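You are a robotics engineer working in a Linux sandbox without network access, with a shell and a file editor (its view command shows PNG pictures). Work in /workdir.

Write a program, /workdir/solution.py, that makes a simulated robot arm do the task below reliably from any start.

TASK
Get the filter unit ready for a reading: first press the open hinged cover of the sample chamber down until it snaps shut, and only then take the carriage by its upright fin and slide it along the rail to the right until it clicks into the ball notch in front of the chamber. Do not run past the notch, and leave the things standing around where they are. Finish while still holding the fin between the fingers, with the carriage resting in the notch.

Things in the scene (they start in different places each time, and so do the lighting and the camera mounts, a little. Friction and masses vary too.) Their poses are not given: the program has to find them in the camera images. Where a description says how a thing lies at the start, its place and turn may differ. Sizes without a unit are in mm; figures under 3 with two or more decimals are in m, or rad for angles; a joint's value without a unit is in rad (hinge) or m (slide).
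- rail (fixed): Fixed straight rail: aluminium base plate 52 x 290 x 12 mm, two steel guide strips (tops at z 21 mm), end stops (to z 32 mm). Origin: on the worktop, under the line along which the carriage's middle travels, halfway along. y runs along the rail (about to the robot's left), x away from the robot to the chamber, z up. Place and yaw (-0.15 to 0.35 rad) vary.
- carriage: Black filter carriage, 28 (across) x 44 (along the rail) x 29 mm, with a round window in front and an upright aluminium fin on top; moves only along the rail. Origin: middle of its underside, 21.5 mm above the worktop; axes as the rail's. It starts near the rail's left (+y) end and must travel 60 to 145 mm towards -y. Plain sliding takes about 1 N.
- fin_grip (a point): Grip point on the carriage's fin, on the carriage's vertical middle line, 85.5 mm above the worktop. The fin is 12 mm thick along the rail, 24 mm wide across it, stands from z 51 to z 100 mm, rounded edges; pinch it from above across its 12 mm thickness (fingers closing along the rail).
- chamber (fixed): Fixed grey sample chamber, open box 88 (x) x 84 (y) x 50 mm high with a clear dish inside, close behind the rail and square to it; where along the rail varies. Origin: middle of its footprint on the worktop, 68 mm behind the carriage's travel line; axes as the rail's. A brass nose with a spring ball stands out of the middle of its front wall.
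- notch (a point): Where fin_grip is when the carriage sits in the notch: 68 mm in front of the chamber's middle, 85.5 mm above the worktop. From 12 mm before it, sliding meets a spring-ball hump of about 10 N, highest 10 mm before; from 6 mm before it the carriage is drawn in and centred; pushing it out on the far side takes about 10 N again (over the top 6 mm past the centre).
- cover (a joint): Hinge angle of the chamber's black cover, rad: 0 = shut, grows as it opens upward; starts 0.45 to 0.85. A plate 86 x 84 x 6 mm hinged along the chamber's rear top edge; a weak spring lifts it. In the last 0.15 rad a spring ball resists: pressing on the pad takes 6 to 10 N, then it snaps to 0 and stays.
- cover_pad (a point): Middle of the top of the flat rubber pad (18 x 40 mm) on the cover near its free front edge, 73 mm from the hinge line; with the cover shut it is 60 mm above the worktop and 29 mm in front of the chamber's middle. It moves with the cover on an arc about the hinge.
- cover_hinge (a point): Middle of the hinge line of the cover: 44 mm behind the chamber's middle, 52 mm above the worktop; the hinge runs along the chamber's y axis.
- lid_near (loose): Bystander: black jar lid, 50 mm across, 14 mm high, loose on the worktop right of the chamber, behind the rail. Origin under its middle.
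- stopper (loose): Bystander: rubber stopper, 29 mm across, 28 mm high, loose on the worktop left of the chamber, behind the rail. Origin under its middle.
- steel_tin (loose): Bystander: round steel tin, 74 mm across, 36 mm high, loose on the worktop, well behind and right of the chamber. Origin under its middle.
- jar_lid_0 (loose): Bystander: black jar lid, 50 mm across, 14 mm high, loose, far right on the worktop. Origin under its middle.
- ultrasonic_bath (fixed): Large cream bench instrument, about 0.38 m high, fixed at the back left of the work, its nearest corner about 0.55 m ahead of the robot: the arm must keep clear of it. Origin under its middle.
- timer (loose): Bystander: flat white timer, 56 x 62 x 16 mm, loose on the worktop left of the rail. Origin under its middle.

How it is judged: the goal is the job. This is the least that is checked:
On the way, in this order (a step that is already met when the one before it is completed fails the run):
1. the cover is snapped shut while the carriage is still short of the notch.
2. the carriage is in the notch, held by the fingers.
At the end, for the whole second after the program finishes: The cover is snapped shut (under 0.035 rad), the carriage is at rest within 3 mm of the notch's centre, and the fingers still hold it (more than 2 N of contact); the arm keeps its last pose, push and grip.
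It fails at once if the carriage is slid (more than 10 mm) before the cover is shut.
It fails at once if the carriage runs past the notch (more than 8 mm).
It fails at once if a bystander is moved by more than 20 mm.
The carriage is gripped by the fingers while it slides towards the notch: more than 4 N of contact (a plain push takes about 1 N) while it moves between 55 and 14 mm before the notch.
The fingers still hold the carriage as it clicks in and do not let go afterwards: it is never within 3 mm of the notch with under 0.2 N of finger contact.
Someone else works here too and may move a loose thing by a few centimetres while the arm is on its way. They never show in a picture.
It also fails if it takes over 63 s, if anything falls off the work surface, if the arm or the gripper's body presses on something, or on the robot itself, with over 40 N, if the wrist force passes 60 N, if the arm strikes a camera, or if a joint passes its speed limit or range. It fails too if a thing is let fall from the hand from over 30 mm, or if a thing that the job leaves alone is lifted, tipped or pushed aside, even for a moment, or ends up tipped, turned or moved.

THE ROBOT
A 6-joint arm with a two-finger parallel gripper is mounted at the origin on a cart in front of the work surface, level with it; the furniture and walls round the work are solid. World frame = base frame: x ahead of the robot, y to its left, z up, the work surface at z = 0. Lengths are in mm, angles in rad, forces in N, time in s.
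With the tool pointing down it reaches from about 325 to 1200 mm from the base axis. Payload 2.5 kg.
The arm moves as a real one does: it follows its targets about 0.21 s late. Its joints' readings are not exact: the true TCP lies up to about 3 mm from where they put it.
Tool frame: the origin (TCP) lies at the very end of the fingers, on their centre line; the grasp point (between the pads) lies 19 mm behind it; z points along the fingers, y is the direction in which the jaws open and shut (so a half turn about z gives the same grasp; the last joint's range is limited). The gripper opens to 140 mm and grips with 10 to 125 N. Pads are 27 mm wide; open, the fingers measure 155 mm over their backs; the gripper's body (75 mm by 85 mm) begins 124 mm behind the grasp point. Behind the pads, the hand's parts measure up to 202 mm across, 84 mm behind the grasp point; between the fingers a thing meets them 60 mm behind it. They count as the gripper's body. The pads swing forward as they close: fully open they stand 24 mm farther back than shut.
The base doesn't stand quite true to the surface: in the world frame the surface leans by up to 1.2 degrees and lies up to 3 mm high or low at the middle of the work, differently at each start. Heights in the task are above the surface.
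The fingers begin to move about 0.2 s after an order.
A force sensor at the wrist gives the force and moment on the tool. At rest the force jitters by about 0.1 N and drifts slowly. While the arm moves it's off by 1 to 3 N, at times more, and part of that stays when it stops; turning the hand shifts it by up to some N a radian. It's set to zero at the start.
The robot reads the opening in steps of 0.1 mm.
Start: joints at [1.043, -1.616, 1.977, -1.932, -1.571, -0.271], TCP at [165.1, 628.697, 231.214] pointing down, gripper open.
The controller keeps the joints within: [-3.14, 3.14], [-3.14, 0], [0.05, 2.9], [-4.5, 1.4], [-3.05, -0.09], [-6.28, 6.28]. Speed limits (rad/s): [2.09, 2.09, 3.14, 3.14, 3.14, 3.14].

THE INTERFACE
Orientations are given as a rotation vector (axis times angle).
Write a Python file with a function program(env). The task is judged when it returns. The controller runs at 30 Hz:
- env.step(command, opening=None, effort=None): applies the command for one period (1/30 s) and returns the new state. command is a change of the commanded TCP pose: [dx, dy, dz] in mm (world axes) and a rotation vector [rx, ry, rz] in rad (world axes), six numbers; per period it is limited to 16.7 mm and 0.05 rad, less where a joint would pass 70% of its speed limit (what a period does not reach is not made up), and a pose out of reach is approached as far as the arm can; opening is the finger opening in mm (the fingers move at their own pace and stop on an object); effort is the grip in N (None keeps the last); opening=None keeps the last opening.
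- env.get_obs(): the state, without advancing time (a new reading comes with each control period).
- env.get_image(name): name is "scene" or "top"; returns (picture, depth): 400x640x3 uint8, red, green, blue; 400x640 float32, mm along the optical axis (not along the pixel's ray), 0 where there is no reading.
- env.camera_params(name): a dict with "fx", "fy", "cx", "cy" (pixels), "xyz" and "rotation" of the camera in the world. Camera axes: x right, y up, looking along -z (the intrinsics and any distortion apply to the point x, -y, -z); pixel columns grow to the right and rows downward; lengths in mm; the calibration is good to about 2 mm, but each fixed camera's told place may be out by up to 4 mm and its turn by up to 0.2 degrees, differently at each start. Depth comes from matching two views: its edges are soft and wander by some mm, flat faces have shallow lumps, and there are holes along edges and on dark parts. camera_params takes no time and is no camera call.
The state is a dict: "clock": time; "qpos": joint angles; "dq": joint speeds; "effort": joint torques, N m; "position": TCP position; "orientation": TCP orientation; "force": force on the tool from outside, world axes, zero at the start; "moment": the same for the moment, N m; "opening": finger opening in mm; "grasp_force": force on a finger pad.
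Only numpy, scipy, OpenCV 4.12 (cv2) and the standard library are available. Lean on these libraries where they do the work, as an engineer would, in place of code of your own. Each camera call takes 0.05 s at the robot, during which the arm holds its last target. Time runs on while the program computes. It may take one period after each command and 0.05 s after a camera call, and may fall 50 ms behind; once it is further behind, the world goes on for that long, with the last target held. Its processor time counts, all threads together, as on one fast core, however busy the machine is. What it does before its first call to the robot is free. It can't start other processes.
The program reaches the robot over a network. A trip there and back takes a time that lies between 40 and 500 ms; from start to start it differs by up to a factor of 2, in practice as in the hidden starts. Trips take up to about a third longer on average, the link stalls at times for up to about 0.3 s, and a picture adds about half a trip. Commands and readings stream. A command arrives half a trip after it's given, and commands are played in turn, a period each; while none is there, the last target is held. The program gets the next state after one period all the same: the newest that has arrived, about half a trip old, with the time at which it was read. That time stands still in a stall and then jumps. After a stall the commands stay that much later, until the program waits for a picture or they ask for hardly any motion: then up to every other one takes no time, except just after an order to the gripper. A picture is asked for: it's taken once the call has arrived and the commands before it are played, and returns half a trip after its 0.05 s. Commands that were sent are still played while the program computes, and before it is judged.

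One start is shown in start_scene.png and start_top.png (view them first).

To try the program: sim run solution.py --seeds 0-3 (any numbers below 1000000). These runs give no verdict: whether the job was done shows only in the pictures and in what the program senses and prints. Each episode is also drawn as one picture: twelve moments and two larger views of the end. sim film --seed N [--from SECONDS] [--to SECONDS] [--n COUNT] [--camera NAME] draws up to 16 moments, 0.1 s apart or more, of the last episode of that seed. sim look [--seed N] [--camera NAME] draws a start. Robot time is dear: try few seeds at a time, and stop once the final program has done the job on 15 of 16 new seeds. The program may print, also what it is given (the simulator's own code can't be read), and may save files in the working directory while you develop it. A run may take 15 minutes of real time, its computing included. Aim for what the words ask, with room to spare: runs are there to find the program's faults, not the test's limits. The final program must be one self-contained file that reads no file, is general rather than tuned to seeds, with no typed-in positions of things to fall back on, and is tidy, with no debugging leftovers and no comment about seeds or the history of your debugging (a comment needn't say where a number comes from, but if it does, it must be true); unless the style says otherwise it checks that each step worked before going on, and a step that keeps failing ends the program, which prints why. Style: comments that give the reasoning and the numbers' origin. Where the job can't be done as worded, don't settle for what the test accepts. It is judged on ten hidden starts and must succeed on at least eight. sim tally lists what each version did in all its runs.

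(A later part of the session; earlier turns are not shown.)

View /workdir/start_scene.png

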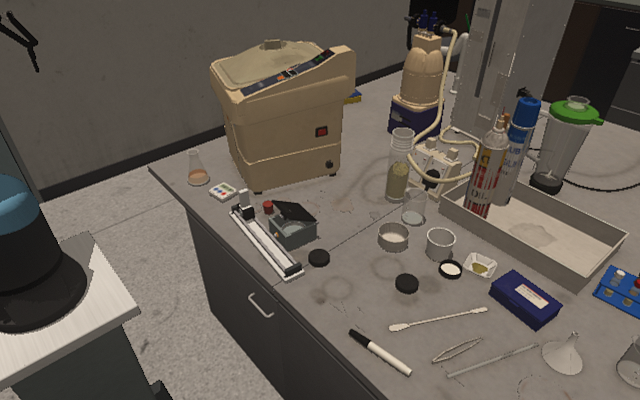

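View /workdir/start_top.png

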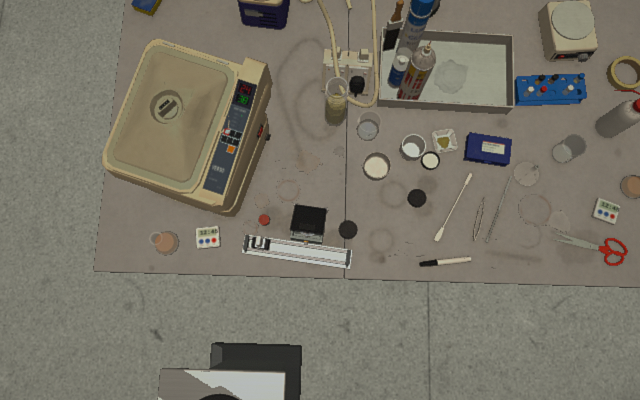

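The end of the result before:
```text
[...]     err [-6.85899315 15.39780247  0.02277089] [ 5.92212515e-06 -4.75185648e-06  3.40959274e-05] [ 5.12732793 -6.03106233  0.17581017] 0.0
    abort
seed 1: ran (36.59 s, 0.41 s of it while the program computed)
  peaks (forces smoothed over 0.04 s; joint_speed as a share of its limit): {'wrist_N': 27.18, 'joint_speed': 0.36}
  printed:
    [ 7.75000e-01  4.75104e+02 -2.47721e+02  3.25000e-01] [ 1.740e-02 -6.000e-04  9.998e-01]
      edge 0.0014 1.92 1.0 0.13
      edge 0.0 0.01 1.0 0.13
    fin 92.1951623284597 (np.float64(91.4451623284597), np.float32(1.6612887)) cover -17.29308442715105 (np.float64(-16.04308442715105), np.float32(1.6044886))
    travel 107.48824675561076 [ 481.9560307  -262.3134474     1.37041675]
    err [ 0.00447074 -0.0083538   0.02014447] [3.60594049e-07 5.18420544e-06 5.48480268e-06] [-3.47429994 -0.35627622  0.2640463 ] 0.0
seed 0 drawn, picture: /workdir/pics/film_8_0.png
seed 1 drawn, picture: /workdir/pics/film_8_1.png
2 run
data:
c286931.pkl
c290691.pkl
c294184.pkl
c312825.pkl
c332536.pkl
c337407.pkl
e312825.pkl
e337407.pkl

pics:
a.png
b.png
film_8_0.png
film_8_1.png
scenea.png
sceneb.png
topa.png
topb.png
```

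```bash
cd /workdir; cat > show.py <<'E'
import pickle,sys,numpy as np
np.set_printoptions(precision=1,suppress=True,linewidth=200,floatmode='fixed')
d=pickle.load(open(sys.argv[1],'rb')); n=int(sys.argv[2]); tags=sys.argv[3:]
for i,l in enumerate(d['log']):
    if l['tag'] in tags and i%n==0:
        print(l['tag'],'%.2f'%l['clock'],(l['cmd']-d['o'])@d['ax'],(l['position']-d['o'])@d['ax'],l['force']@d['ax'],'%.1f %.1f'%(l['opening'],l['grasp_force']))
E
python3 show.py data/e337407.pkl 3 press close slide hold
```

View /workdir/pics/film_8_1.png

```bash
cd /workdir; python3 show.py data/e312825.pkl 4 press down close slide hold
```

```text
press 8.30 [ 88.7   0.1 130.4] [ 88.7   0.1 131.9] [-3.4  0.5  0.4] 0.0 0.0
press 8.40 [ 88.8   0.1 126.7] [ 88.7   0.1 131.8] [-3.2  0.6  0.5] 0.0 0.0
press 8.50 [ 88.9   0.0 122.0] [ 88.8   0.0 131.0] [-3.3  0.7  0.4] 0.0 0.0
press 8.61 [ 88.9   0.0 118.3] [ 88.8  -0.0 128.5] [-3.4  1.4 -0.1] 0.0 0.0
press 8.70 [ 89.0  -0.0 116.8] [ 88.9  -0.0 125.3] [-3.6  0.7 -0.4] 0.0 0.0
press 8.80 [ 88.7  -0.0 116.7] [ 88.9   0.0 121.6] [-3.6  0.6 -0.3] 0.0 0.0
press 8.90 [ 87.9  -0.0 116.3] [ 88.9   0.1 119.0] [-4.0  0.7 -0.4] 0.0 0.0
press 9.00 [ 86.7  -0.0 115.5] [ 88.8   0.0 117.7] [-3.6  0.7 -0.3] 0.0 0.0
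press 9.10 [ 85.0   0.0 114.5] [ 88.3   0.0 116.9] [-3.6  0.5 -0.2] 0.0 0.0
press 9.19 [ 83.0   0.0 113.1] [ 87.6  -0.0 116.2] [-3.3  0.6  0.5] 0.0 0.0
press 9.30 [ 80.6   0.0 111.4] [ 86.2  -0.0 115.2] [-3.1  1.3  0.1] 0.0 0.0
press 9.40 [ 78.1  -0.0 109.4] [ 84.5  -0.0 114.1] [-3.7  1.1 -0.5] 0.0 0.0
press 9.49 [ 75.4  -0.0 107.1] [ 82.6  -0.0 112.8] [-3.4  1.0 -0.5] 0.0 0.0
press 9.61 [ 72.8  -0.0 104.5] [ 79.9  -0.0 110.7] [-3.7  1.2  0.3] 0.0 0.0
press 9.70 [ 70.2  -0.0 101.8] [ 77.6  -0.0 108.9] [-3.2  0.7  0.5] 0.0 0.0
press 9.80 [67.7  0.0 98.9] [ 75.1  -0.0 106.6] [-4.0  0.4  1.0] 0.0 0.0
press 9.91 [65.5  0.0 96.0] [ 72.2  -0.0 103.8] [-3.8  0.9 -0.2] 0.0 0.0
press 10.00 [63.5 -0.0 93.1] [ 69.9  -0.0 101.3] [-3.0  0.9 -0.3] 0.0 0.0
press 10.10 [61.7 -0.0 90.4] [67.5 -0.0 98.4] [-2.9  0.6 -0.1] 0.0 0.0
press 10.20 [60.3  0.0 87.9] [65.4 -0.0 95.6] [-3.1  0.8  0.6] 0.0 0.0
press 10.30 [59.1 -0.0 85.7] [63.5 -0.0 92.8] [-2.3  0.1  0.4] 0.0 0.3
press 10.40 [58.3 -0.0 83.9] [61.8 -0.0 90.2] [-2.6  0.7  0.2] 0.0 0.3
press 10.51 [57.6 -0.0 82.6] [60.3 -0.0 87.6] [-2.0  0.4  0.3] 0.0 0.3
press 10.59 [57.3  0.0 81.8] [59.4 -0.1 85.9] [-2.2  0.7  0.1] 0.0 0.4
press 10.70 [57.2 -0.0 81.5] [58.5 -0.1 84.1] [-2.8  0.7  0.6] 0.0 0.4
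press 10.81 [57.0  0.0 81.1] [57.8 -0.0 82.8] [-2.8  0.9  0.3] 0.0 0.4
press 10.90 [56.9  0.0 80.8] [57.5 -0.0 82.1] [-2.2  0.8  0.8] 0.0 0.4
press 11.00 [56.7  0.0 80.4] [57.3 -0.0 81.6] [-2.5  0.5  0.4] 0.0 0.4
press 11.11 [56.5 -0.0 80.0] [57.1 -0.1 81.2] [-2.3  1.0  0.5] 0.0 0.4
press 11.19 [56.4 -0.0 79.7] [57.0 -0.1 80.8] [-2.4  1.0  0.6] 0.0 0.4
press 11.31 [56.2  0.0 79.3] [56.8 -0.1 80.4] [-2.6  0.9  0.4] 0.0 0.4
press 11.40 [56.1  0.0 78.9] [56.6 -0.1 80.1] [-2.3  0.6  0.4] 0.0 0.4
press 11.49 [56.0 -0.0 78.5] [56.5 -0.1 79.7] [-2.5  0.5  0.4] 0.0 0.4
press 11.61 [55.8 -0.0 78.2] [56.3 -0.1 79.3] [-2.7  0.8  0.5] 0.0 0.4
press 11.70 [55.7 -0.0 77.8] [56.2 -0.1 78.9] [-2.8  0.6  0.3] 0.0 0.4
press 11.80 [55.5 -0.0 77.4] [56.0 -0.1 78.5] [-2.6  0.7  0.3] 0.0 0.4
press 11.91 [55.4  0.0 77.0] [55.9 -0.0 78.1] [-2.6  0.8  0.6] 0.0 0.4
press 12.01 [55.3  0.0 76.6] [55.8 -0.1 77.8] [-2.4  0.2  0.5] 0.0 0.4
press 12.10 [55.1  0.0 76.3] [55.6 -0.1 77.4] [-2.3  0.7  0.3] 0.0 0.4
press 12.20 [55.0 -0.0 75.9] [55.5 -0.1 77.0] [-2.4  0.9  0.5] 0.0 0.4
press 12.31 [54.9 -0.0 75.5] [55.4 -0.1 76.6] [-2.5  0.8  0.7] 0.0 0.4
press 12.40 [54.7  0.0 75.1] [55.2 -0.1 76.3] [-2.6  0.5  0.9] 0.0 0.4
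press 12.50 [54.6 -0.0 74.7] [55.1 -0.1 75.9] [-2.7  1.0  1.1] 0.0 0.4
press 12.59 [54.5 -0.0 74.4] [55.0 -0.1 75.6] [-2.3  1.3  1.1] 0.0 0.4
press 12.70 [54.4  0.0 74.0] [54.9 -0.1 75.1] [-2.7  1.1  1.5] 0.0 0.4
press 12.81 [54.3 -0.0 73.6] [54.7 -0.1 74.7] [-2.7  1.2  0.9] 0.0 0.4
press 12.90 [54.2  0.0 73.2] [54.6 -0.1 74.4] [-2.1  1.1  0.9] 0.0 0.4
press 13.01 [54.0 -0.0 72.8] [54.5 -0.1 74.0] [-2.8  0.5  1.0] 0.0 0.4
press 13.10 [53.9  0.0 72.4] [54.4 -0.1 73.6] [-2.6  1.0  0.9] 0.0 0.4
press 13.20 [53.8  0.0 72.0] [54.3 -0.1 73.2] [-2.9  0.8  1.1] 0.0 0.4
press 13.30 [53.7 -0.0 71.6] [54.1 -0.1 72.8] [-2.4  1.2  1.1] 0.0 0.4
press 13.40 [53.6  0.0 71.3] [54.0 -0.1 72.5] [-2.5  0.7  1.0] 0.0 0.4
press 13.50 [53.5  0.0 70.9] [53.9 -0.1 72.1] [-2.6  1.0  1.1] 0.0 0.4
press 13.60 [53.4 -0.0 70.5] [53.8 -0.1 71.7] [-2.4  0.8  0.9] 0.0 0.5
press 13.70 [53.3  0.0 70.1] [53.7 -0.1 71.3] [-2.5  0.9  0.5] 0.0 0.5
press 13.81 [53.2 -0.0 69.7] [53.6 -0.1 70.9] [-2.2  0.8  0.5] 0.0 0.5
press 13.90 [53.1 -0.0 69.3] [53.5 -0.1 70.5] [-2.3  1.2  0.5] 0.0 0.5
press 14.00 [53.0  0.0 68.9] [53.4 -0.1 70.1] [-2.3  1.1  1.1] 0.0 0.7
press 14.10 [52.9  0.0 68.5] [53.4 -0.1 69.8] [-2.5  2.0  3.0] -0.0 1.6
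press 14.20 [52.8  0.0 68.1] [53.3 -0.2 69.5] [-2.4  2.7  5.7] -0.0 2.8
press 14.29 [52.8 -0.0 67.7] [53.3 -0.2 69.3] [-2.9  3.8  8.0] -0.0 3.8
press 14.40 [52.7 -0.0 67.3] [53.3 -0.3 69.0] [-3.5  4.5 10.5] -0.0 5.2
press 14.51 [52.6 -0.0 67.0] [53.2 -0.4 68.7] [-4.1  6.2 14.0] -0.0 7.1
press 14.60 [52.6  0.0 66.8] [53.2 -0.5 68.5] [-4.7  7.4 17.6] -0.0 8.8
press 14.70 [52.6  0.0 66.8] [53.2 -0.5 68.3] [-5.3  9.0 21.7] -0.0 10.7
press 14.81 [52.6  0.0 66.8] [53.2 -0.6 68.1] [-6.1  9.9 23.8] -0.0 11.8
press 14.90 [52.6  0.0 66.8] [53.1 -0.6 68.0] [-6.3 10.5 24.7] -0.0 12.2
press 15.01 [52.6  0.0 66.8] [53.1 -0.6 68.0] [-6.5 10.4 25.1] -0.0 12.3
close 20.32 [ -0.0 107.5  68.0] [  0.0 107.5  68.0] [-3.8  0.6 -0.2] 45.0 0.0
close 20.42 [ -0.0 107.5  68.0] [  0.0 107.5  68.0] [-3.6  0.6 -0.2] 45.0 0.0
close 20.51 [ -0.0 107.5  68.0] [  0.0 107.5  68.0] [-3.6  0.6 -0.2] 45.0 0.0
close 20.61 [ -0.0 107.5  68.0] [ -0.0 107.5  68.0] [-3.8  0.6 -0.3] 44.2 0.0
close 20.71 [ -0.0 107.5  68.0] [ -0.0 107.5  68.0] [-3.6  0.5 -0.3] 42.6 0.0
close 20.82 [ -0.0 107.5  68.0] [  0.0 107.5  68.0] [-3.8  0.5 -0.2] 41.1 0.0
close 20.91 [ -0.0 107.5  68.0] [ -0.0 107.5  68.0] [-3.9  0.5 -0.2] 39.7 0.0
close 21.02 [ -0.0 107.5  68.0] [  0.0 107.5  68.0] [-3.9  0.4 -0.1] 38.0 0.0
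close 21.11 [ -0.0 107.5  68.0] [  0.0 107.5  68.0] [-3.9  0.4 -0.3] 36.7 0.0
close 21.22 [ -0.0 107.5  68.0] [ -0.0 107.5  68.0] [-3.7  0.5 -0.0] 35.1 0.0
close 21.31 [ -0.0 107.5  68.0] [ -0.0 107.5  68.0] [-3.8  0.4 -0.1] 33.7 0.0
close 21.42 [ -0.0 107.5  68.0] [  0.0 107.5  68.0] [-3.7  0.6 -0.0] 32.1 0.0
close 21.51 [ -0.0 107.5  68.0] [ -0.0 107.5  68.0] [-3.8  0.4 -0.2] 30.7 0.0
close 21.61 [ -0.0 107.5  68.0] [  0.0 107.5  68.0] [-3.9  0.5  0.0] 29.2 0.0
close 21.72 [ -0.0 107.5  68.0] [ -0.0 107.5  68.0] [-3.8  0.5 -0.3] 27.6 0.0
close 21.81 [ -0.0 107.5  68.0] [  0.0 107.5  68.0] [-3.8  0.3  0.0] 26.2 0.0
close 21.91 [ -0.0 107.5  68.0] [ -0.0 107.5  68.0] [-3.8  0.4 -0.3] 24.7 0.0
close 22.01 [ -0.0 107.5  68.0] [ -0.0 107.5  68.0] [-3.6  0.5 -0.2] 23.2 0.0
close 22.12 [ -0.0 107.5  68.0] [  0.0 107.5  68.0] [-3.8  0.6 -0.2] 21.6 0.0
close 22.21 [ -0.0 107.5  68.0] [  0.0 107.5  68.0] [-3.7  0.5 -0.2] 20.2 0.0
close 22.32 [ -0.0 107.5  68.0] [  0.0 107.4  68.0] [-3.7 -0.8 -0.5] 18.7 0.6
close 22.41 [ -0.0 107.5  68.0] [  0.0 107.4  68.0] [-3.9 -0.0 -0.3] 17.2 0.4
close 22.52 [ -0.0 107.5  68.0] [  0.0 107.4  68.1] [-3.9 -0.6  0.0] 15.6 0.6
close 22.61 [ -0.0 107.5  68.0] [  0.0 107.4  68.1] [-3.7 -0.0  0.1] 14.2 0.4
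close 22.71 [ -0.0 107.5  68.0] [  0.0 107.3  68.1] [-3.7  0.0 -0.1] 12.6 0.4
close 22.81 [ -0.0 107.5  68.0] [  0.0 107.3  68.1] [-4.0  0.6  2.5] 11.6 13.3
close 22.90 [ -0.0 107.5  68.0] [  0.1 107.3  68.2] [-4.3  1.2  3.2] 11.2 24.4
close 23.01 [ -0.0 107.5  68.0] [  0.1 107.3  68.2] [-4.3  1.1  3.1] 11.2 24.4
close 23.11 [ -0.0 107.5  68.0] [  0.1 107.3  68.2] [-4.2  1.1  3.1] 11.2 24.4
close 23.21 [ -0.0 107.5  68.0] [  0.1 107.3  68.2] [-4.3  1.2  3.0] 11.2 24.4
close 23.31 [ -0.0 107.5  68.0] [  0.1 107.3  68.2] [-4.4  0.9  2.9] 11.2 24.4
close 23.42 [ -0.0 107.5  68.0] [  0.1 107.3  68.2] [-4.3  1.1  3.2] 11.2 24.4
close 23.52 [ -0.0 107.5  68.0] [  0.1 107.3  68.2] [-4.2  1.0  3.0] 11.2 24.4
close 23.61 [ -0.0 107.5  68.0] [  0.0 107.3  68.2] [-4.3  1.1  2.9] 11.2 24.4
close 23.71 [ -0.0 107.5  68.0] [  0.1 107.3  68.2] [-4.2  1.0  3.0] 11.2 24.4
close 23.81 [ -0.0 107.5  68.0] [  0.1 107.3  68.2] [-4.3  1.1  3.2] 11.2 24.4
close 23.91 [ -0.0 107.5  68.0] [  0.1 107.3  68.2] [-4.3  1.1  3.0] 11.2 24.4
slide 24.01 [ -0.0 105.0  68.0] [  0.1 107.3  68.2] [-4.4  1.1  3.1] 11.2 24.4
slide 24.11 [  0.0 102.5  68.0] [  0.1 107.1  68.2] [-4.5  2.1  3.9] 11.2 24.5
slide 24.21 [  0.0 100.0  68.1] [  0.1 106.0  68.2] [-4.6  1.9  4.1] 11.2 24.5
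slide 24.30 [ 0.0 97.5 68.1] [  0.1 104.3  68.2] [-4.1  1.6  4.0] 11.2 24.5
slide 24.41 [ 0.0 95.0 68.1] [  0.1 101.9  68.2] [-4.1  2.2  3.0] 11.2 24.5
slide 24.51 [-0.0 92.5 68.1] [ 0.1 99.5 68.2] [-3.4  1.7  2.8] 11.2 24.5
slide 24.61 [-0.0 90.0 68.1] [ 0.1 97.0 68.2] [-3.6  1.9  3.0] 11.2 24.5
slide 24.72 [-0.0 87.5 68.1] [ 0.1 94.3 68.2] [-3.8  2.4  2.9] 11.2 24.5
slide 24.81 [ 0.0 85.0 68.1] [ 0.1 92.1 68.2] [-3.3  1.9  2.8] 11.2 24.5
slide 24.91 [-0.0 82.5 68.1] [ 0.1 89.6 68.2] [-3.7  1.7  2.6] 11.2 24.5
slide 25.01 [ 0.0 80.0 68.1] [ 0.1 87.1 68.2] [-3.3  1.3  3.0] 11.2 24.5
slide 25.11 [ 0.0 77.5 68.1] [ 0.1 84.6 68.3] [-3.2  1.8  3.7] 11.2 24.5
slide 25.21 [-0.0 75.0 68.1] [ 0.1 82.0 68.3] [-3.7  2.0  3.7] 11.2 24.5
slide 25.31 [-0.0 72.5 68.2] [ 0.1 79.5 68.3] [-3.5  1.6  3.5] 11.2 24.5
slide 25.42 [-0.0 70.0 68.2] [ 0.1 76.8 68.3] [-3.9  2.2  3.5] 11.2 24.5
slide 25.52 [-0.0 67.5 68.2] [ 0.1 74.3 68.3] [-3.6  2.1  2.3] 11.2 24.5
slide 25.60 [-0.0 65.0 68.2] [ 0.1 72.2 68.3] [-3.4  1.9  3.1] 11.2 24.5
slide 25.72 [ 0.0 62.5 68.2] [ 0.1 69.3 68.3] [-3.1  1.5  2.7] 11.2 24.5
slide 25.81 [ 0.0 60.0 68.2] [ 0.1 67.0 68.3] [-3.5  2.4  3.0] 11.2 24.5
slide 25.91 [-0.0 57.5 68.2] [ 0.1 64.5 68.4] [-3.0  2.2  2.9] 11.2 24.5
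slide 26.02 [-0.0 55.0 68.2] [ 0.1 61.8 68.4] [-3.4  1.7  3.4] 11.2 24.5
slide 26.10 [ 0.0 52.5 68.2] [ 0.1 59.7 68.4] [-2.7  1.7  3.1] 11.2 24.5
slide 26.22 [-0.0 50.0 68.2] [ 0.1 56.8 68.4] [-2.7  2.0  3.1] 11.2 24.5
slide 26.32 [ 0.0 47.5 68.2] [ 0.1 54.3 68.4] [-2.4  1.8  3.2] 11.2 24.5
slide 26.41 [-0.0 45.0 68.2] [ 0.1 52.0 68.4] [-3.7  1.6  2.8] 11.2 24.5
slide 26.50 [ 0.0 42.5 68.2] [ 0.1 49.7 68.4] [-2.9  2.0  2.5] 11.2 24.5
slide 26.61 [-0.0 40.0 68.2] [ 0.1 47.0 68.4] [-2.9  2.2  2.9] 11.2 24.5
slide 26.71 [-0.0 37.5 68.3] [ 0.2 44.5 68.4] [-3.6  2.0  3.8] 11.2 24.5
slide 26.80 [-0.0 35.0 68.3] [ 0.2 42.2 68.4] [-3.5  1.6  3.9] 11.2 24.5
slide 26.80 [ 0.0 32.5 68.3] [ 0.2 42.2 68.4] [-3.5  1.6  3.9] 11.2 24.5
slide 27.01 [-0.0 30.0 68.3] [ 0.2 37.5 68.5] [-2.7  1.9  3.3] 11.2 24.5
slide 27.10 [ 0.0 27.5 68.3] [ 0.2 36.3 68.5] [-3.0  1.7  3.5] 11.2 24.5
slide 27.22 [ 0.0 25.0 68.4] [ 0.2 34.3 68.5] [-2.5  1.7  3.4] 11.2 24.5
slide 27.31 [-0.0 24.6 68.4] [ 0.2 32.4 68.5] [-2.8  1.8  3.1] 11.2 24.5
slide 27.41 [ 0.0 24.2 68.4] [ 0.2 30.0 68.5] [-2.4  2.2  3.1] 11.2 24.5
slide 27.51 [ 0.0 23.8 68.4] [ 0.2 27.7 68.5] [-2.4  1.4  3.2] 11.2 24.5
slide 27.60 [ 0.0 23.4 68.4] [ 0.2 25.9 68.5] [-2.1  1.7  2.8] 11.2 24.5
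slide 27.71 [-0.0 23.0 68.4] [ 0.2 24.6 68.6] [-2.1  1.7  2.9] 11.2 24.5
slide 27.82 [ 0.0 22.6 68.4] [ 0.2 23.8 68.5] [-2.3  1.9  3.0] 11.2 24.5
slide 27.91 [-0.0 22.2 68.4] [ 0.2 23.3 68.6] [-2.1  2.0  2.4] 11.2 24.5
slide 28.01 [-0.0 21.8 68.4] [ 0.2 22.8 68.5] [-1.9  1.8  2.7] 11.2 24.4
slide 28.11 [-0.0 21.4 68.4] [ 0.2 22.4 68.6] [-1.8  1.8  2.7] 11.2 24.4
slide 28.21 [ 0.0 21.0 68.4] [ 0.2 22.0 68.6] [-1.7  2.0  2.5] 11.2 24.4
slide 28.31 [-0.0 20.6 68.4] [ 0.2 21.6 68.6] [-1.9  1.8  2.4] 11.2 24.4
slide 28.41 [-0.0 20.2 68.4] [ 0.2 21.2 68.6] [-1.8  1.4  2.3] 11.2 24.4
slide 28.51 [ 0.0 19.8 68.4] [ 0.2 20.8 68.5] [-1.8  1.4  2.9] 11.2 24.4
slide 28.61 [ 0.0 19.4 68.4] [ 0.2 20.4 68.6] [-2.0  1.4  2.7] 11.2 24.4
slide 28.71 [-0.0 19.0 68.4] [ 0.2 20.0 68.6] [-2.2  1.7  2.3] 11.2 24.4
slide 28.81 [-0.0 18.6 68.4] [ 0.2 19.6 68.6] [-1.9  1.5  2.6] 11.2 24.4
slide 28.91 [-0.0 18.2 68.4] [ 0.2 19.2 68.6] [-2.1  1.7  2.5] 11.2 24.4
slide 29.02 [-0.0 17.8 68.4] [ 0.2 18.7 68.6] [-1.7  1.8  2.5] 11.2 24.4
slide 29.11 [-0.0 17.4 68.4] [ 0.2 18.4 68.6] [-1.7  2.0  2.3] 11.2 24.4
slide 29.22 [ 0.0 17.0 68.4] [ 0.2 17.9 68.6] [-2.1  2.1  2.5] 11.2 24.4
slide 29.31 [ 0.0 16.6 68.4] [ 0.2 17.6 68.6] [-2.3  1.9  2.8] 11.2 24.4
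slide 29.42 [ 0.0 16.2 68.4] [ 0.2 17.1 68.6] [-2.0  2.1  2.6] 11.2 24.4
slide 29.51 [ 0.0 15.8 68.4] [ 0.2 16.8 68.6] [-2.0  2.0  2.8] 11.2 24.5
slide 29.62 [ 0.0 15.4 68.4] [ 0.2 16.3 68.6] [-2.0  1.7  2.8] 11.2 24.5
slide 29.72 [ 0.0 15.0 68.4] [ 0.2 15.9 68.6] [-2.0  1.8  3.0] 11.2 24.5
slide 29.81 [ 0.0 14.6 68.4] [ 0.2 15.6 68.6] [-2.4  1.8  2.6] 11.2 24.5
slide 29.91 [ 0.0 14.2 68.4] [ 0.2 15.2 68.6] [-2.0  1.6  2.7] 11.2 24.5
slide 30.01 [ 0.0 13.8 68.4] [ 0.2 14.8 68.6] [-1.9  1.9  3.0] 11.2 24.5
slide 30.12 [ 0.0 13.4 68.4] [ 0.2 14.3 68.6] [-2.4  1.8  2.9] 11.2 24.5
slide 30.22 [-0.0 13.0 68.4] [ 0.2 13.9 68.6] [-2.1  2.1  2.7] 11.2 24.5
slide 30.31 [ 0.0 12.6 68.4] [ 0.2 13.6 68.6] [-2.2  2.0  2.7] 11.2 24.5
slide 30.40 [-0.0 12.2 68.4] [ 0.2 13.2 68.6] [-1.7  2.3  2.6] 11.2 24.5
slide 30.51 [ 0.0 11.8 68.4] [ 0.2 12.8 68.6] [-1.6  2.0  2.6] 11.2 24.5
slide 30.60 [ 0.0 11.4 68.4] [ 0.2 12.4 68.6] [-1.5  2.1  2.7] 11.2 24.5
slide 30.71 [ 0.0 11.0 68.4] [ 0.2 12.0 68.6] [-2.0  2.2  2.9] 11.2 24.5
slide 30.80 [-0.0 10.6 68.4] [ 0.2 11.6 68.6] [-1.9  1.9  3.0] 11.2 24.5
slide 30.92 [-0.0 10.2 68.4] [ 0.2 11.1 68.6] [-1.6  1.6  2.7] 11.2 24.5
slide 31.00 [-0.0  9.8 68.4] [ 0.2 10.8 68.6] [-1.8  1.6  2.8] 11.2 24.5
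slide 31.10 [-0.0  9.4 68.4] [ 0.2 10.4 68.6] [-1.6  1.7  2.6] 11.2 24.5
slide 31.22 [-0.0  9.0 68.4] [ 0.2  9.9 68.6] [-2.0  2.0  3.0] 11.2 24.5
slide 31.30 [ 0.0  8.6 68.4] [ 0.2  9.6 68.6] [-2.0  1.6  2.9] 11.2 24.5
slide 31.41 [-0.0  8.2 68.4] [ 0.2  9.2 68.6] [-2.0  1.4  3.0] 11.2 24.5
slide 31.52 [-0.0  7.8 68.4] [ 0.2  8.7 68.6] [-2.1  1.7  3.0] 11.2 24.5
slide 31.61 [-0.0  7.4 68.4] [ 0.2  8.4 68.6] [-2.3  1.6  2.8] 11.2 24.5
slide 31.71 [ 0.0  7.0 68.4] [ 0.2  8.0 68.6] [-2.3  2.3  2.8] 11.2 24.4
slide 31.81 [-0.0  6.6 68.5] [ 0.2  7.7 68.6] [-2.7  3.9  4.4] 11.2 24.6
slide 31.92 [ 0.0  6.2 68.5] [ 0.2  7.4 68.6] [-2.7  5.9  6.6] 11.2 24.8
slide 32.00 [ 0.0  5.8 68.6] [ 0.2  7.1 68.6] [-3.1  7.7  8.4] 11.2 25.0
slide 32.11 [-0.0  5.4 68.7] [ 0.2  6.8 68.6] [-3.2  9.2  9.5] 11.1 25.2
slide 32.22 [-0.0  5.0 68.9] [ 0.2  6.5 68.6] [-3.4  9.9  9.2] 11.1 25.2
slide 32.31 [-0.0  4.6 69.0] [ 0.2  6.3 68.6] [-3.1 11.6  9.9] 11.1 25.3
slide 32.42 [-0.0  4.2 69.1] [ 0.2  5.9 68.7] [-2.5 11.2  7.6] 11.1 25.1
slide 32.52 [ 0.0  3.8 69.2] [ 0.2  5.7 68.7] [-2.3 12.7  7.7] 11.1 25.2
slide 32.61 [-0.0  3.4 69.3] [ 0.1  5.4 68.7] [-1.7 11.1  4.8] 11.1 24.8
slide 32.71 [-0.0  3.0 69.3] [ 0.1  5.1 68.7] [-1.7 12.6  5.3] 11.1 24.9
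slide 32.82 [ 0.0  2.6 69.3] [ 0.1  4.7 68.7] [-0.6 11.3  2.5] 11.1 24.6
slide 32.92 [ 0.0  2.2 69.4] [ 0.1  4.5 68.7] [-0.8 12.6  3.9] 11.1 24.8
slide 33.02 [ 0.0  1.8 69.4] [ 0.1  4.0 68.8] [-0.7 10.6  1.5] 11.1 24.5
slide 33.11 [ 0.0  1.4 69.4] [ 0.1  3.7 68.7] [-0.6  9.7  0.2] 11.1 24.4
slide 33.20 [ 0.0  1.0 69.4] [ 0.1  3.3 68.8] [-0.4  9.8  0.5] 11.1 24.4
slide 33.31 [ 0.0  0.6 69.4] [ 0.1  2.8 68.8] [-0.0  7.9 -1.2] 11.1 24.3
slide 33.42 [ 0.0  0.2 69.4] [ 0.1  2.4 68.8] [-0.2  7.9 -1.9] 11.1 24.3
slide 33.51 [ 0.0 -0.2 69.4] [ 0.1  1.9 68.8] [-0.2  8.0 -1.8] 11.1 24.3
slide 33.62 [ 0.0 -0.6 69.4] [ 0.1  1.4 68.8] [-0.0  6.5 -3.3] 11.1 24.2
slide 33.71 [ 0.1 -1.0 69.4] [ 0.1  1.1 68.8] [ 0.5  6.0 -4.2] 11.1 24.2
hold 33.82 [ 0.1 -1.0 69.4] [ 0.1  0.6 68.8] [ 0.3  6.0 -3.5] 11.1 24.4
hold 33.92 [ 0.1 -1.0 69.4] [ 0.1  0.2 68.8] [-0.1  4.9 -4.7] 11.1 24.2
hold 34.00 [ 0.1 -1.0 69.4] [ 0.1 -0.0 68.8] [ 0.1  5.0 -4.2] 11.1 24.3
hold 34.12 [ 0.1 -1.0 69.4] [ 0.1 -0.2 68.8] [ 0.5  2.7 -7.0] 11.1 24.2
hold 34.22 [ 0.1 -1.0 69.4] [ 0.1 -0.3 68.8] [ 0.5  2.3 -7.2] 11.1 24.2
hold 34.31 [ 0.1 -1.0 69.4] [ 0.1 -0.3 68.8] [ 0.5  2.3 -7.2] 11.1 24.2
hold 34.41 [ 0.1 -1.0 69.4] [ 0.1 -0.3 68.8] [ 0.4  2.5 -7.0] 11.1 24.2
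hold 34.52 [ 0.1 -1.0 69.4] [ 0.1 -0.3 68.8] [ 0.6  2.5 -6.9] 11.1 24.2
hold 34.61 [ 0.1 -1.0 69.4] [ 0.1 -0.3 68.8] [ 0.5  2.3 -6.9] 11.1 24.2
hold 34.71 [ 0.1 -1.0 69.4] [ 0.1 -0.3 68.8] [ 0.3  2.2 -6.9] 11.1 24.2
hold 34.82 [ 0.1 -1.0 69.4] [ 0.1 -0.3 68.8] [ 0.6  2.3 -7.1] 11.1 24.2
hold 34.91 [ 0.1 -1.0 69.4] [ 0.1 -0.3 68.8] [ 0.5  2.4 -6.9] 11.1 24.2
hold 35.02 [ 0.1 -1.0 69.4] [ 0.1 -0.3 68.8] [ 0.7  2.3 -7.0] 11.1 24.2
hold 35.11 [ 0.1 -1.0 69.4] [ 0.1 -0.3 68.8] [ 0.5  2.4 -7.0] 11.1 24.2
hold 35.21 [ 0.1 -1.0 69.4] [ 0.1 -0.3 68.8] [ 0.4  2.4 -7.1] 11.1 24.2
```

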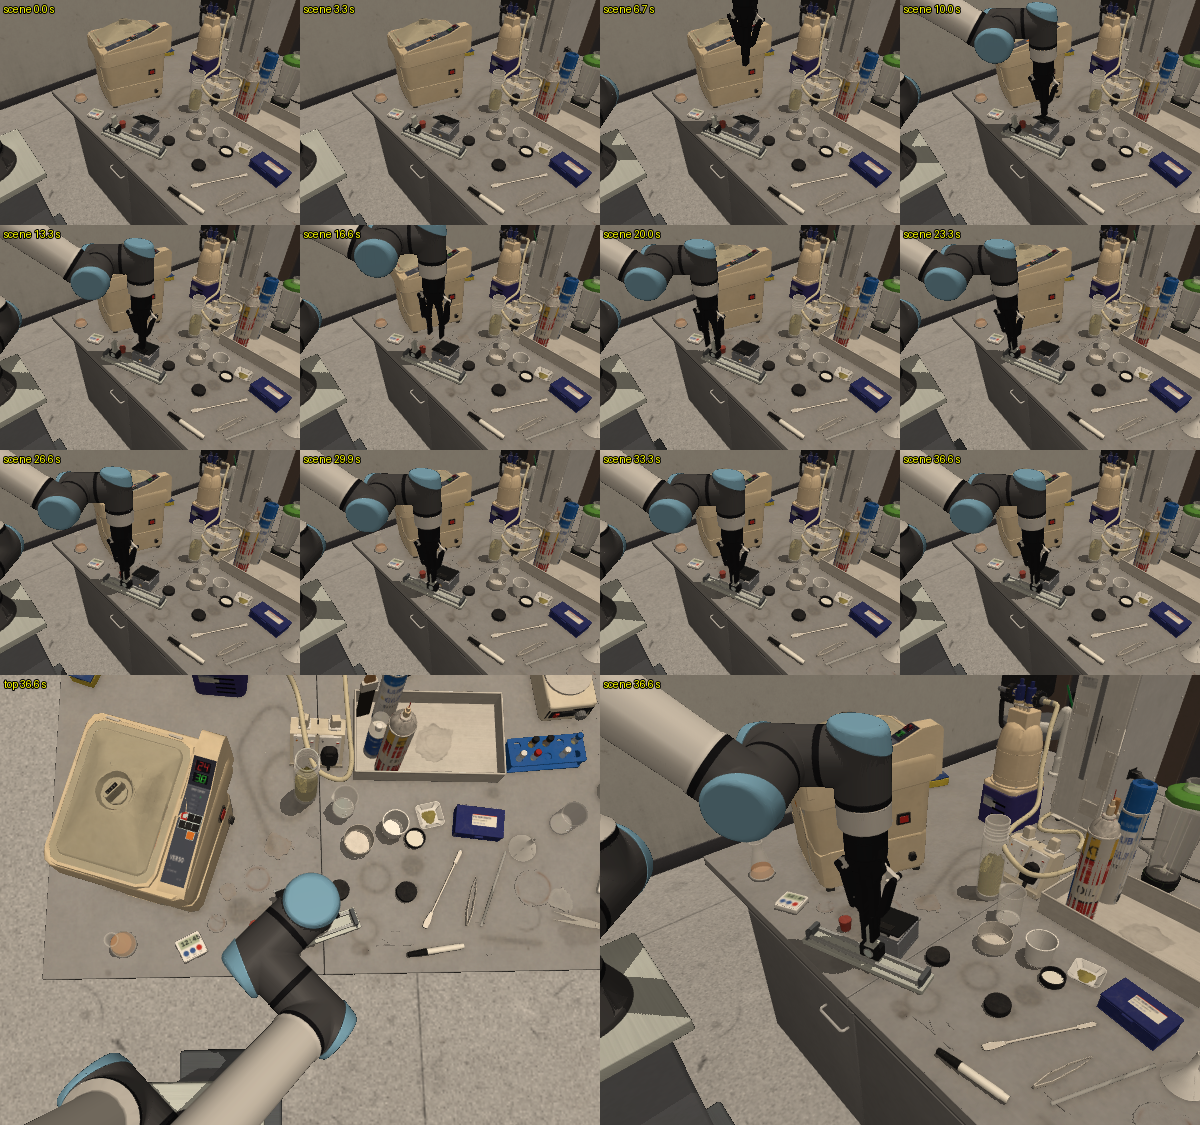

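```text
press 8.22 [ 88.9   0.2 131.7] [ 79.9  14.4 131.7] [ 5.9 -5.4  0.2] 0.0 0.0
press 8.36 [ 88.9   0.1 128.1] [ 79.9  14.4 131.7] [ 5.9 -5.6  0.1] 0.0 0.0
press 8.49 [ 89.0   0.1 122.0] [ 80.0  14.4 130.9] [ 5.9 -5.3  0.5] 0.0 0.0
press 8.62 [ 89.0   0.0 117.5] [ 80.0  14.3 127.6] [ 5.8 -6.5 -0.3] 0.0 0.0
press 8.77 [ 88.8  -0.0 116.8] [ 80.0  14.3 122.3] [ 6.6 -5.4 -0.4] 0.0 0.0
press 8.89 [ 87.9  -0.0 116.3] [ 79.9  14.3 118.8] [ 5.5 -5.7 -0.2] 0.0 0.0
press 9.03 [ 86.2   0.0 115.2] [ 79.7  14.3 117.2] [ 5.5 -5.9  0.3] 0.0 0.0
press 9.15 [ 83.7   0.0 113.6] [ 78.9  14.3 116.3] [ 5.8 -5.5  0.2] 0.0 0.0
press 9.29 [ 80.6   0.0 111.4] [ 77.2  14.3 115.1] [ 6.1 -5.6 -0.1] 0.0 0.0
press 9.42 [ 77.2   0.0 108.6] [ 75.0  14.2 113.6] [ 5.7 -5.7  0.2] 0.0 0.0
press 9.55 [ 73.7  -0.0 105.4] [ 72.1  14.2 111.5] [ 6.1 -5.5 -0.0] 0.0 0.1
press 9.68 [ 70.2  -0.0 101.8] [ 69.4  14.2 109.4] [ 6.3 -5.9  0.6] 0.0 0.1
press 9.82 [66.9  0.0 97.9] [ 66.3  14.2 106.6] [ 6.5 -5.4  0.4] 0.0 0.1
press 9.96 [64.1 -0.0 94.1] [ 63.0  14.2 103.4] [ 5.5 -5.8  0.1] 0.0 0.2
press 10.09 [61.7  0.0 90.4] [59.8 14.2 99.7] [ 6.3 -5.2  0.7] 0.0 0.2
press 10.22 [59.9  0.0 87.1] [56.8 14.2 95.9] [ 5.2 -5.3  0.5] 0.0 0.2
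press 10.36 [58.5  0.0 84.5] [54.2 14.2 92.2] [ 6.1 -6.1  0.5] 0.0 0.2
press 10.49 [57.6  0.0 82.6] [52.1 14.2 88.8] [ 6.3 -5.8  0.4] 0.0 0.2
press 10.62 [57.2  0.0 81.6] [50.5 14.2 85.9] [ 6.6 -5.8  0.8] 0.0 0.3
press 10.76 [57.1  0.0 81.3] [49.3 14.2 83.7] [ 5.8 -6.0  1.0] 0.0 0.3
press 10.88 [56.9  0.0 80.8] [48.7 14.2 82.3] [ 6.1 -5.5  1.1] 0.0 0.3
press 11.03 [56.6  0.0 80.3] [48.3 14.2 81.5] [ 6.3 -5.5  0.6] 0.0 0.3
press 11.16 [56.4  0.0 79.8] [48.0 14.2 80.9] [ 5.7 -5.4  0.3] 0.0 0.3
press 11.29 [56.2 -0.0 79.3] [47.8 14.2 80.3] [ 5.7 -5.8  0.2] 0.0 0.3
press 11.43 [56.1 -0.0 78.8] [47.6 14.2 79.8] [ 6.1 -5.8  0.1] 0.0 0.3
press 11.57 [55.9 -0.0 78.3] [47.4 14.2 79.3] [ 6.0 -5.3  0.5] 0.0 0.3
press 11.69 [55.7  0.0 77.8] [47.2 14.2 78.8] [ 5.9 -5.6  0.9] 0.0 0.3
press 11.82 [55.5 -0.0 77.3] [47.0 14.2 78.4] [ 6.2 -5.6  0.5] 0.0 0.3
press 11.97 [55.3 -0.0 76.8] [46.8 14.2 77.8] [ 6.4 -5.3  0.5] 0.0 0.3
press 12.09 [55.1 -0.0 76.3] [46.6 14.2 77.3] [ 6.6 -5.3  0.7] 0.0 0.4
press 12.22 [55.0  0.0 75.8] [46.5 14.2 76.8] [ 6.0 -5.4  0.7] 0.0 0.4
press 12.35 [54.8  0.0 75.2] [46.3 14.2 76.4] [ 6.1 -5.1  0.7] 0.0 0.4
press 12.48 [54.6 -0.0 74.7] [46.1 14.2 75.8] [ 6.0 -5.1  1.0] 0.0 0.4
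press 12.63 [54.5 -0.0 74.2] [45.9 14.2 75.3] [ 5.8 -5.1  1.2] 0.0 0.4
press 12.77 [54.3  0.0 73.7] [45.7 14.2 74.8] [ 6.0 -5.2  1.0] 0.0 0.4
press 12.89 [54.2  0.0 73.2] [45.6 14.2 74.3] [ 5.9 -5.4  0.9] 0.0 0.4
press 13.03 [54.0  0.0 72.7] [45.4 14.2 73.8] [ 6.1 -5.7  1.0] 0.0 0.4
press 13.16 [53.9  0.0 72.2] [45.3 14.2 73.2] [ 6.0 -5.4  1.2] 0.0 0.4
press 13.29 [53.7 -0.0 71.6] [45.1 14.2 72.7] [ 5.7 -5.6  0.9] 0.0 0.5
press 13.42 [53.6  0.0 71.1] [45.0 14.2 72.2] [ 5.3 -5.3  1.1] 0.0 0.5
press 13.57 [53.4  0.0 70.6] [44.8 14.2 71.7] [ 5.0 -5.3  1.0] 0.0 0.5
press 13.69 [53.3 -0.0 70.1] [44.7 14.2 71.2] [ 5.5 -5.2  1.2] 0.0 0.5
press 13.81 [53.2 -0.0 69.6] [44.5 14.2 70.7] [ 5.2 -5.5  1.1] 0.0 0.5
press 13.96 [53.0 -0.0 69.0] [44.4 14.2 70.1] [ 4.5 -5.4  1.6] 0.0 0.5
press 14.09 [52.9 -0.0 68.5] [44.2 14.2 69.6] [ 4.8 -5.2  1.3] 0.0 0.5
press 14.22 [52.8 -0.0 68.0] [44.1 14.2 69.1] [ 5.0 -5.0  1.3] 0.0 0.5
press 14.35 [52.7  0.0 67.5] [44.0 14.2 68.6] [ 5.0 -5.4  1.3] 0.0 0.6
press 14.49 [52.6 -0.0 67.0] [43.8 14.2 68.0] [ 5.0 -5.4  1.3] 0.0 0.6
press 14.62 [52.5 -0.0 66.4] [43.7 14.2 67.5] [ 4.8 -5.8  1.1] 0.0 0.6
press 14.75 [52.4 -0.0 65.9] [43.6 14.2 67.0] [ 4.6 -5.6  1.5] 0.0 0.8
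press 14.89 [52.3 -0.0 65.4] [43.5 14.2 66.5] [ 3.8 -5.0  4.4] -0.0 2.1
press 15.03 [52.2 -0.0 64.8] [43.5 14.1 66.2] [ 2.4 -4.1  7.8] -0.0 3.9
press 15.16 [52.1  0.0 64.3] [43.5 14.1 65.8] [ 0.6 -2.9 12.0] -0.0 6.0
press 15.29 [52.0 -0.0 63.8] [43.4 14.0 65.4] [-0.1 -2.7 13.5] -0.0 6.7
press 15.43 [51.9 -0.0 63.4] [43.4 14.0 65.0] [-1.2 -2.1 17.3] -0.0 8.6
press 15.57 [51.9 -0.0 63.4] [43.4 13.9 64.6] [-3.6 -0.9 22.4] -0.0 11.2
press 15.69 [51.9 -0.0 63.4] [43.3 13.9 64.4] [-4.7 -0.1 24.6] -0.0 12.4
press 15.82 [51.9 -0.0 63.4] [43.3 13.9 64.4] [-5.0  0.2 25.3] -0.0 12.8
down 19.02 [ -0.0  85.6 128.3] [ -9.0  99.8 129.8] [ 5.8 -5.9 -0.0] 45.0 0.0
down 19.16 [  0.0  85.6 123.5] [ -9.0  99.8 129.5] [ 5.5 -5.7  0.4] 45.0 0.0
down 19.29 [ -0.0  85.6 116.0] [ -9.0  99.8 127.5] [ 5.3 -5.7 -0.0] 45.0 0.0
down 19.43 [  0.0  85.6 106.6] [ -8.9  99.8 123.1] [ 5.7 -5.2 -0.0] 45.0 0.0
down 19.54 [ 0.0 85.6 96.4] [ -8.9  99.8 117.1] [ 5.8 -5.6  0.6] 45.0 0.0
down 19.69 [ 0.0 85.6 86.5] [ -8.9  99.8 107.3] [ 5.6 -5.9 -0.4] 45.0 0.0
down 19.82 [ 0.0 85.6 78.0] [-8.9 99.8 97.6] [ 5.2 -5.9 -0.5] 45.0 0.0
down 19.96 [ 0.0 85.6 71.7] [-8.9 99.8 88.1] [ 5.6 -5.7  0.6] 45.0 0.0
down 20.09 [ 0.0 85.6 68.4] [-9.0 99.8 79.7] [ 6.3 -5.7 -0.5] 45.0 0.0
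down 20.23 [ 0.0 85.6 68.0] [-9.0 99.9 73.3] [ 5.0 -5.6 -0.4] 45.0 0.0
down 20.36 [ 0.0 85.6 68.0] [-9.1 99.9 69.8] [ 5.3 -5.8 -0.4] 45.0 0.0
down 20.49 [ 0.0 85.6 68.0] [-9.0 99.9 68.4] [ 5.7 -5.6 -0.3] 45.0 0.0
down 20.62 [ 0.0 85.6 68.0] [-9.0 99.8 68.0] [ 6.1 -5.3 -0.2] 45.0 0.0
down 20.76 [ 0.0 85.6 68.0] [-9.0 99.8 67.9] [ 6.2 -5.4 -0.1] 45.0 0.0
down 20.89 [ 0.0 85.6 68.0] [-9.0 99.8 67.8] [ 6.0 -5.6  0.0] 45.0 0.0
close 21.02 [ 0.0 85.6 68.0] [-9.0 99.8 67.8] [ 5.9 -5.3  0.0] 45.0 0.0
close 21.16 [ 0.0 85.6 68.0] [-9.0 99.8 67.8] [ 6.0 -5.5 -0.1] 45.0 0.0
close 21.29 [ 0.0 85.6 68.0] [-9.0 99.8 67.8] [ 6.2 -5.3 -0.1] 44.7 0.0
close 21.43 [ 0.0 85.6 68.0] [-9.0 99.8 67.8] [ 6.1 -5.2  0.0] 42.6 0.0
close 21.56 [ 0.0 85.6 68.0] [-9.0 99.8 67.8] [ 6.0 -5.3  0.1] 40.7 0.0
close 21.69 [ 0.0 85.6 68.0] [-9.0 99.8 67.8] [ 6.0 -5.3  0.2] 38.7 0.0
close 21.82 [ 0.0 85.6 68.0] [-9.0 99.7 67.9] [ 5.9 -6.0  0.7] 36.7 0.4
close 21.96 [ 0.0 85.6 68.0] [-8.9 99.7 67.9] [ 5.9 -5.8  0.9] 34.7 0.4
close 22.09 [ 0.0 85.6 68.0] [-8.9 99.7 68.0] [ 5.8 -6.0  1.1] 32.7 0.4
close 22.15 [ 0.0 85.6 68.0] [-8.9 99.7 67.9] [ 5.6 -7.1  1.2] 31.8 0.6
close 22.35 [ 0.0 85.6 68.0] [-8.9 99.7 68.0] [ 5.8 -6.9  1.2] 28.9 0.6
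close 22.48 [ 0.0 85.6 68.0] [-8.9 99.5 68.0] [ 5.9 -8.6  0.6] 28.0 1.6
close 22.61 [ 0.0 85.6 68.0] [-8.9 99.5 68.0] [  5.1 -10.4   1.1] 27.7 2.5
close 22.76 [ 0.0 85.6 68.0] [-8.8 98.9 68.2] [  5.1 -16.6  -1.9] 25.8 5.6
close 22.89 [ 0.0 85.6 68.0] [-8.8 98.4 68.3] [  5.4 -22.3  -3.8] 23.9 8.7
close 23.01 [ 0.0 85.6 68.0] [-8.8 98.0 68.3] [  4.6 -29.0  -5.2] 22.1 11.8
close 23.16 [ 0.0 85.6 68.0] [-8.8 97.5 68.5] [  4.9 -35.3  -8.3] 20.1 14.9
close 23.29 [ 0.0 85.6 68.0] [-8.7 97.0 68.6] [  5.2 -41.3 -10.8] 18.3 17.9
close 23.43 [ 0.0 85.6 68.0] [-8.7 96.5 68.6] [  5.5 -47.6 -13.4] 16.4 21.0
close 23.54 [ 0.0 85.6 68.0] [-8.7 96.1 68.7] [  5.6 -53.5 -15.3] 14.7 24.0
close 23.69 [ 0.0 85.6 68.0] [-8.7 95.9 68.7] [  5.6 -54.9 -16.2] 14.2 24.3
close 23.81 [ 0.0 85.6 68.0] [-8.7 95.9 68.7] [  5.6 -54.7 -16.1] 14.1 24.3
close 23.96 [ 0.0 85.6 68.0] [-8.7 95.9 68.7] [  6.0 -54.5 -16.2] 14.1 24.3
close 24.06 [ 0.0 85.6 68.0] [-8.7 95.9 68.7] [  5.7 -54.8 -16.3] 14.1 24.3
close 24.06 [ 0.0 85.6 68.0] [-8.7 95.9 68.7] [  5.7 -54.8 -16.3] 14.1 24.3
close 24.36 [ 0.0 85.6 68.0] [-8.7 95.9 68.7] [  5.7 -54.7 -16.3] 14.1 24.3
close 24.49 [ 0.0 85.6 68.0] [-8.7 95.9 68.7] [  5.9 -54.7 -16.2] 14.1 24.3
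close 24.62 [ 0.0 85.6 68.0] [-8.7 95.9 68.7] [  6.0 -54.8 -16.1] 14.1 24.3
hold 24.77 [ 0.0 85.6 68.0] [-8.7 95.9 68.7] [  5.7 -54.8 -16.2] 14.1 24.3
hold 24.89 [ 0.0 85.6 68.0] [-8.7 95.9 68.7] [  5.8 -54.6 -16.3] 14.1 24.3
hold 25.02 [ 0.0 85.6 68.0] [-8.7 95.9 68.7] [  5.8 -54.7 -16.3] 14.1 24.3
hold 25.15 [ 0.0 85.6 68.0] [-8.7 95.9 68.7] [  5.7 -54.8 -16.3] 14.1 24.3
hold 25.29 [ 0.0 85.6 68.0] [-8.7 95.9 68.7] [  5.8 -54.7 -16.0] 14.1 24.3
hold 25.43 [ 0.0 85.6 68.0] [-8.7 95.9 68.7] [  5.7 -54.7 -16.4] 14.1 24.3
hold 25.56 [ 0.0 85.6 68.0] [-8.7 95.9 68.7] [  5.6 -54.6 -16.4] 14.1 24.3
hold 25.69 [ 0.0 85.6 68.0] [-8.7 95.9 68.7] [  5.7 -54.7 -16.1] 14.1 24.3
hold 25.78 [ 0.0 85.6 68.0] [-8.7 95.9 68.7] [  5.9 -54.5 -16.2] 14.1 24.3
hold 25.78 [ 0.0 85.6 68.0] [-8.7 95.9 68.7] [  5.9 -54.5 -16.2] 14.1 24.3
hold 26.09 [ 0.0 85.6 68.0] [-8.7 95.9 68.7] [  5.7 -54.9 -16.2] 14.1 24.3
```

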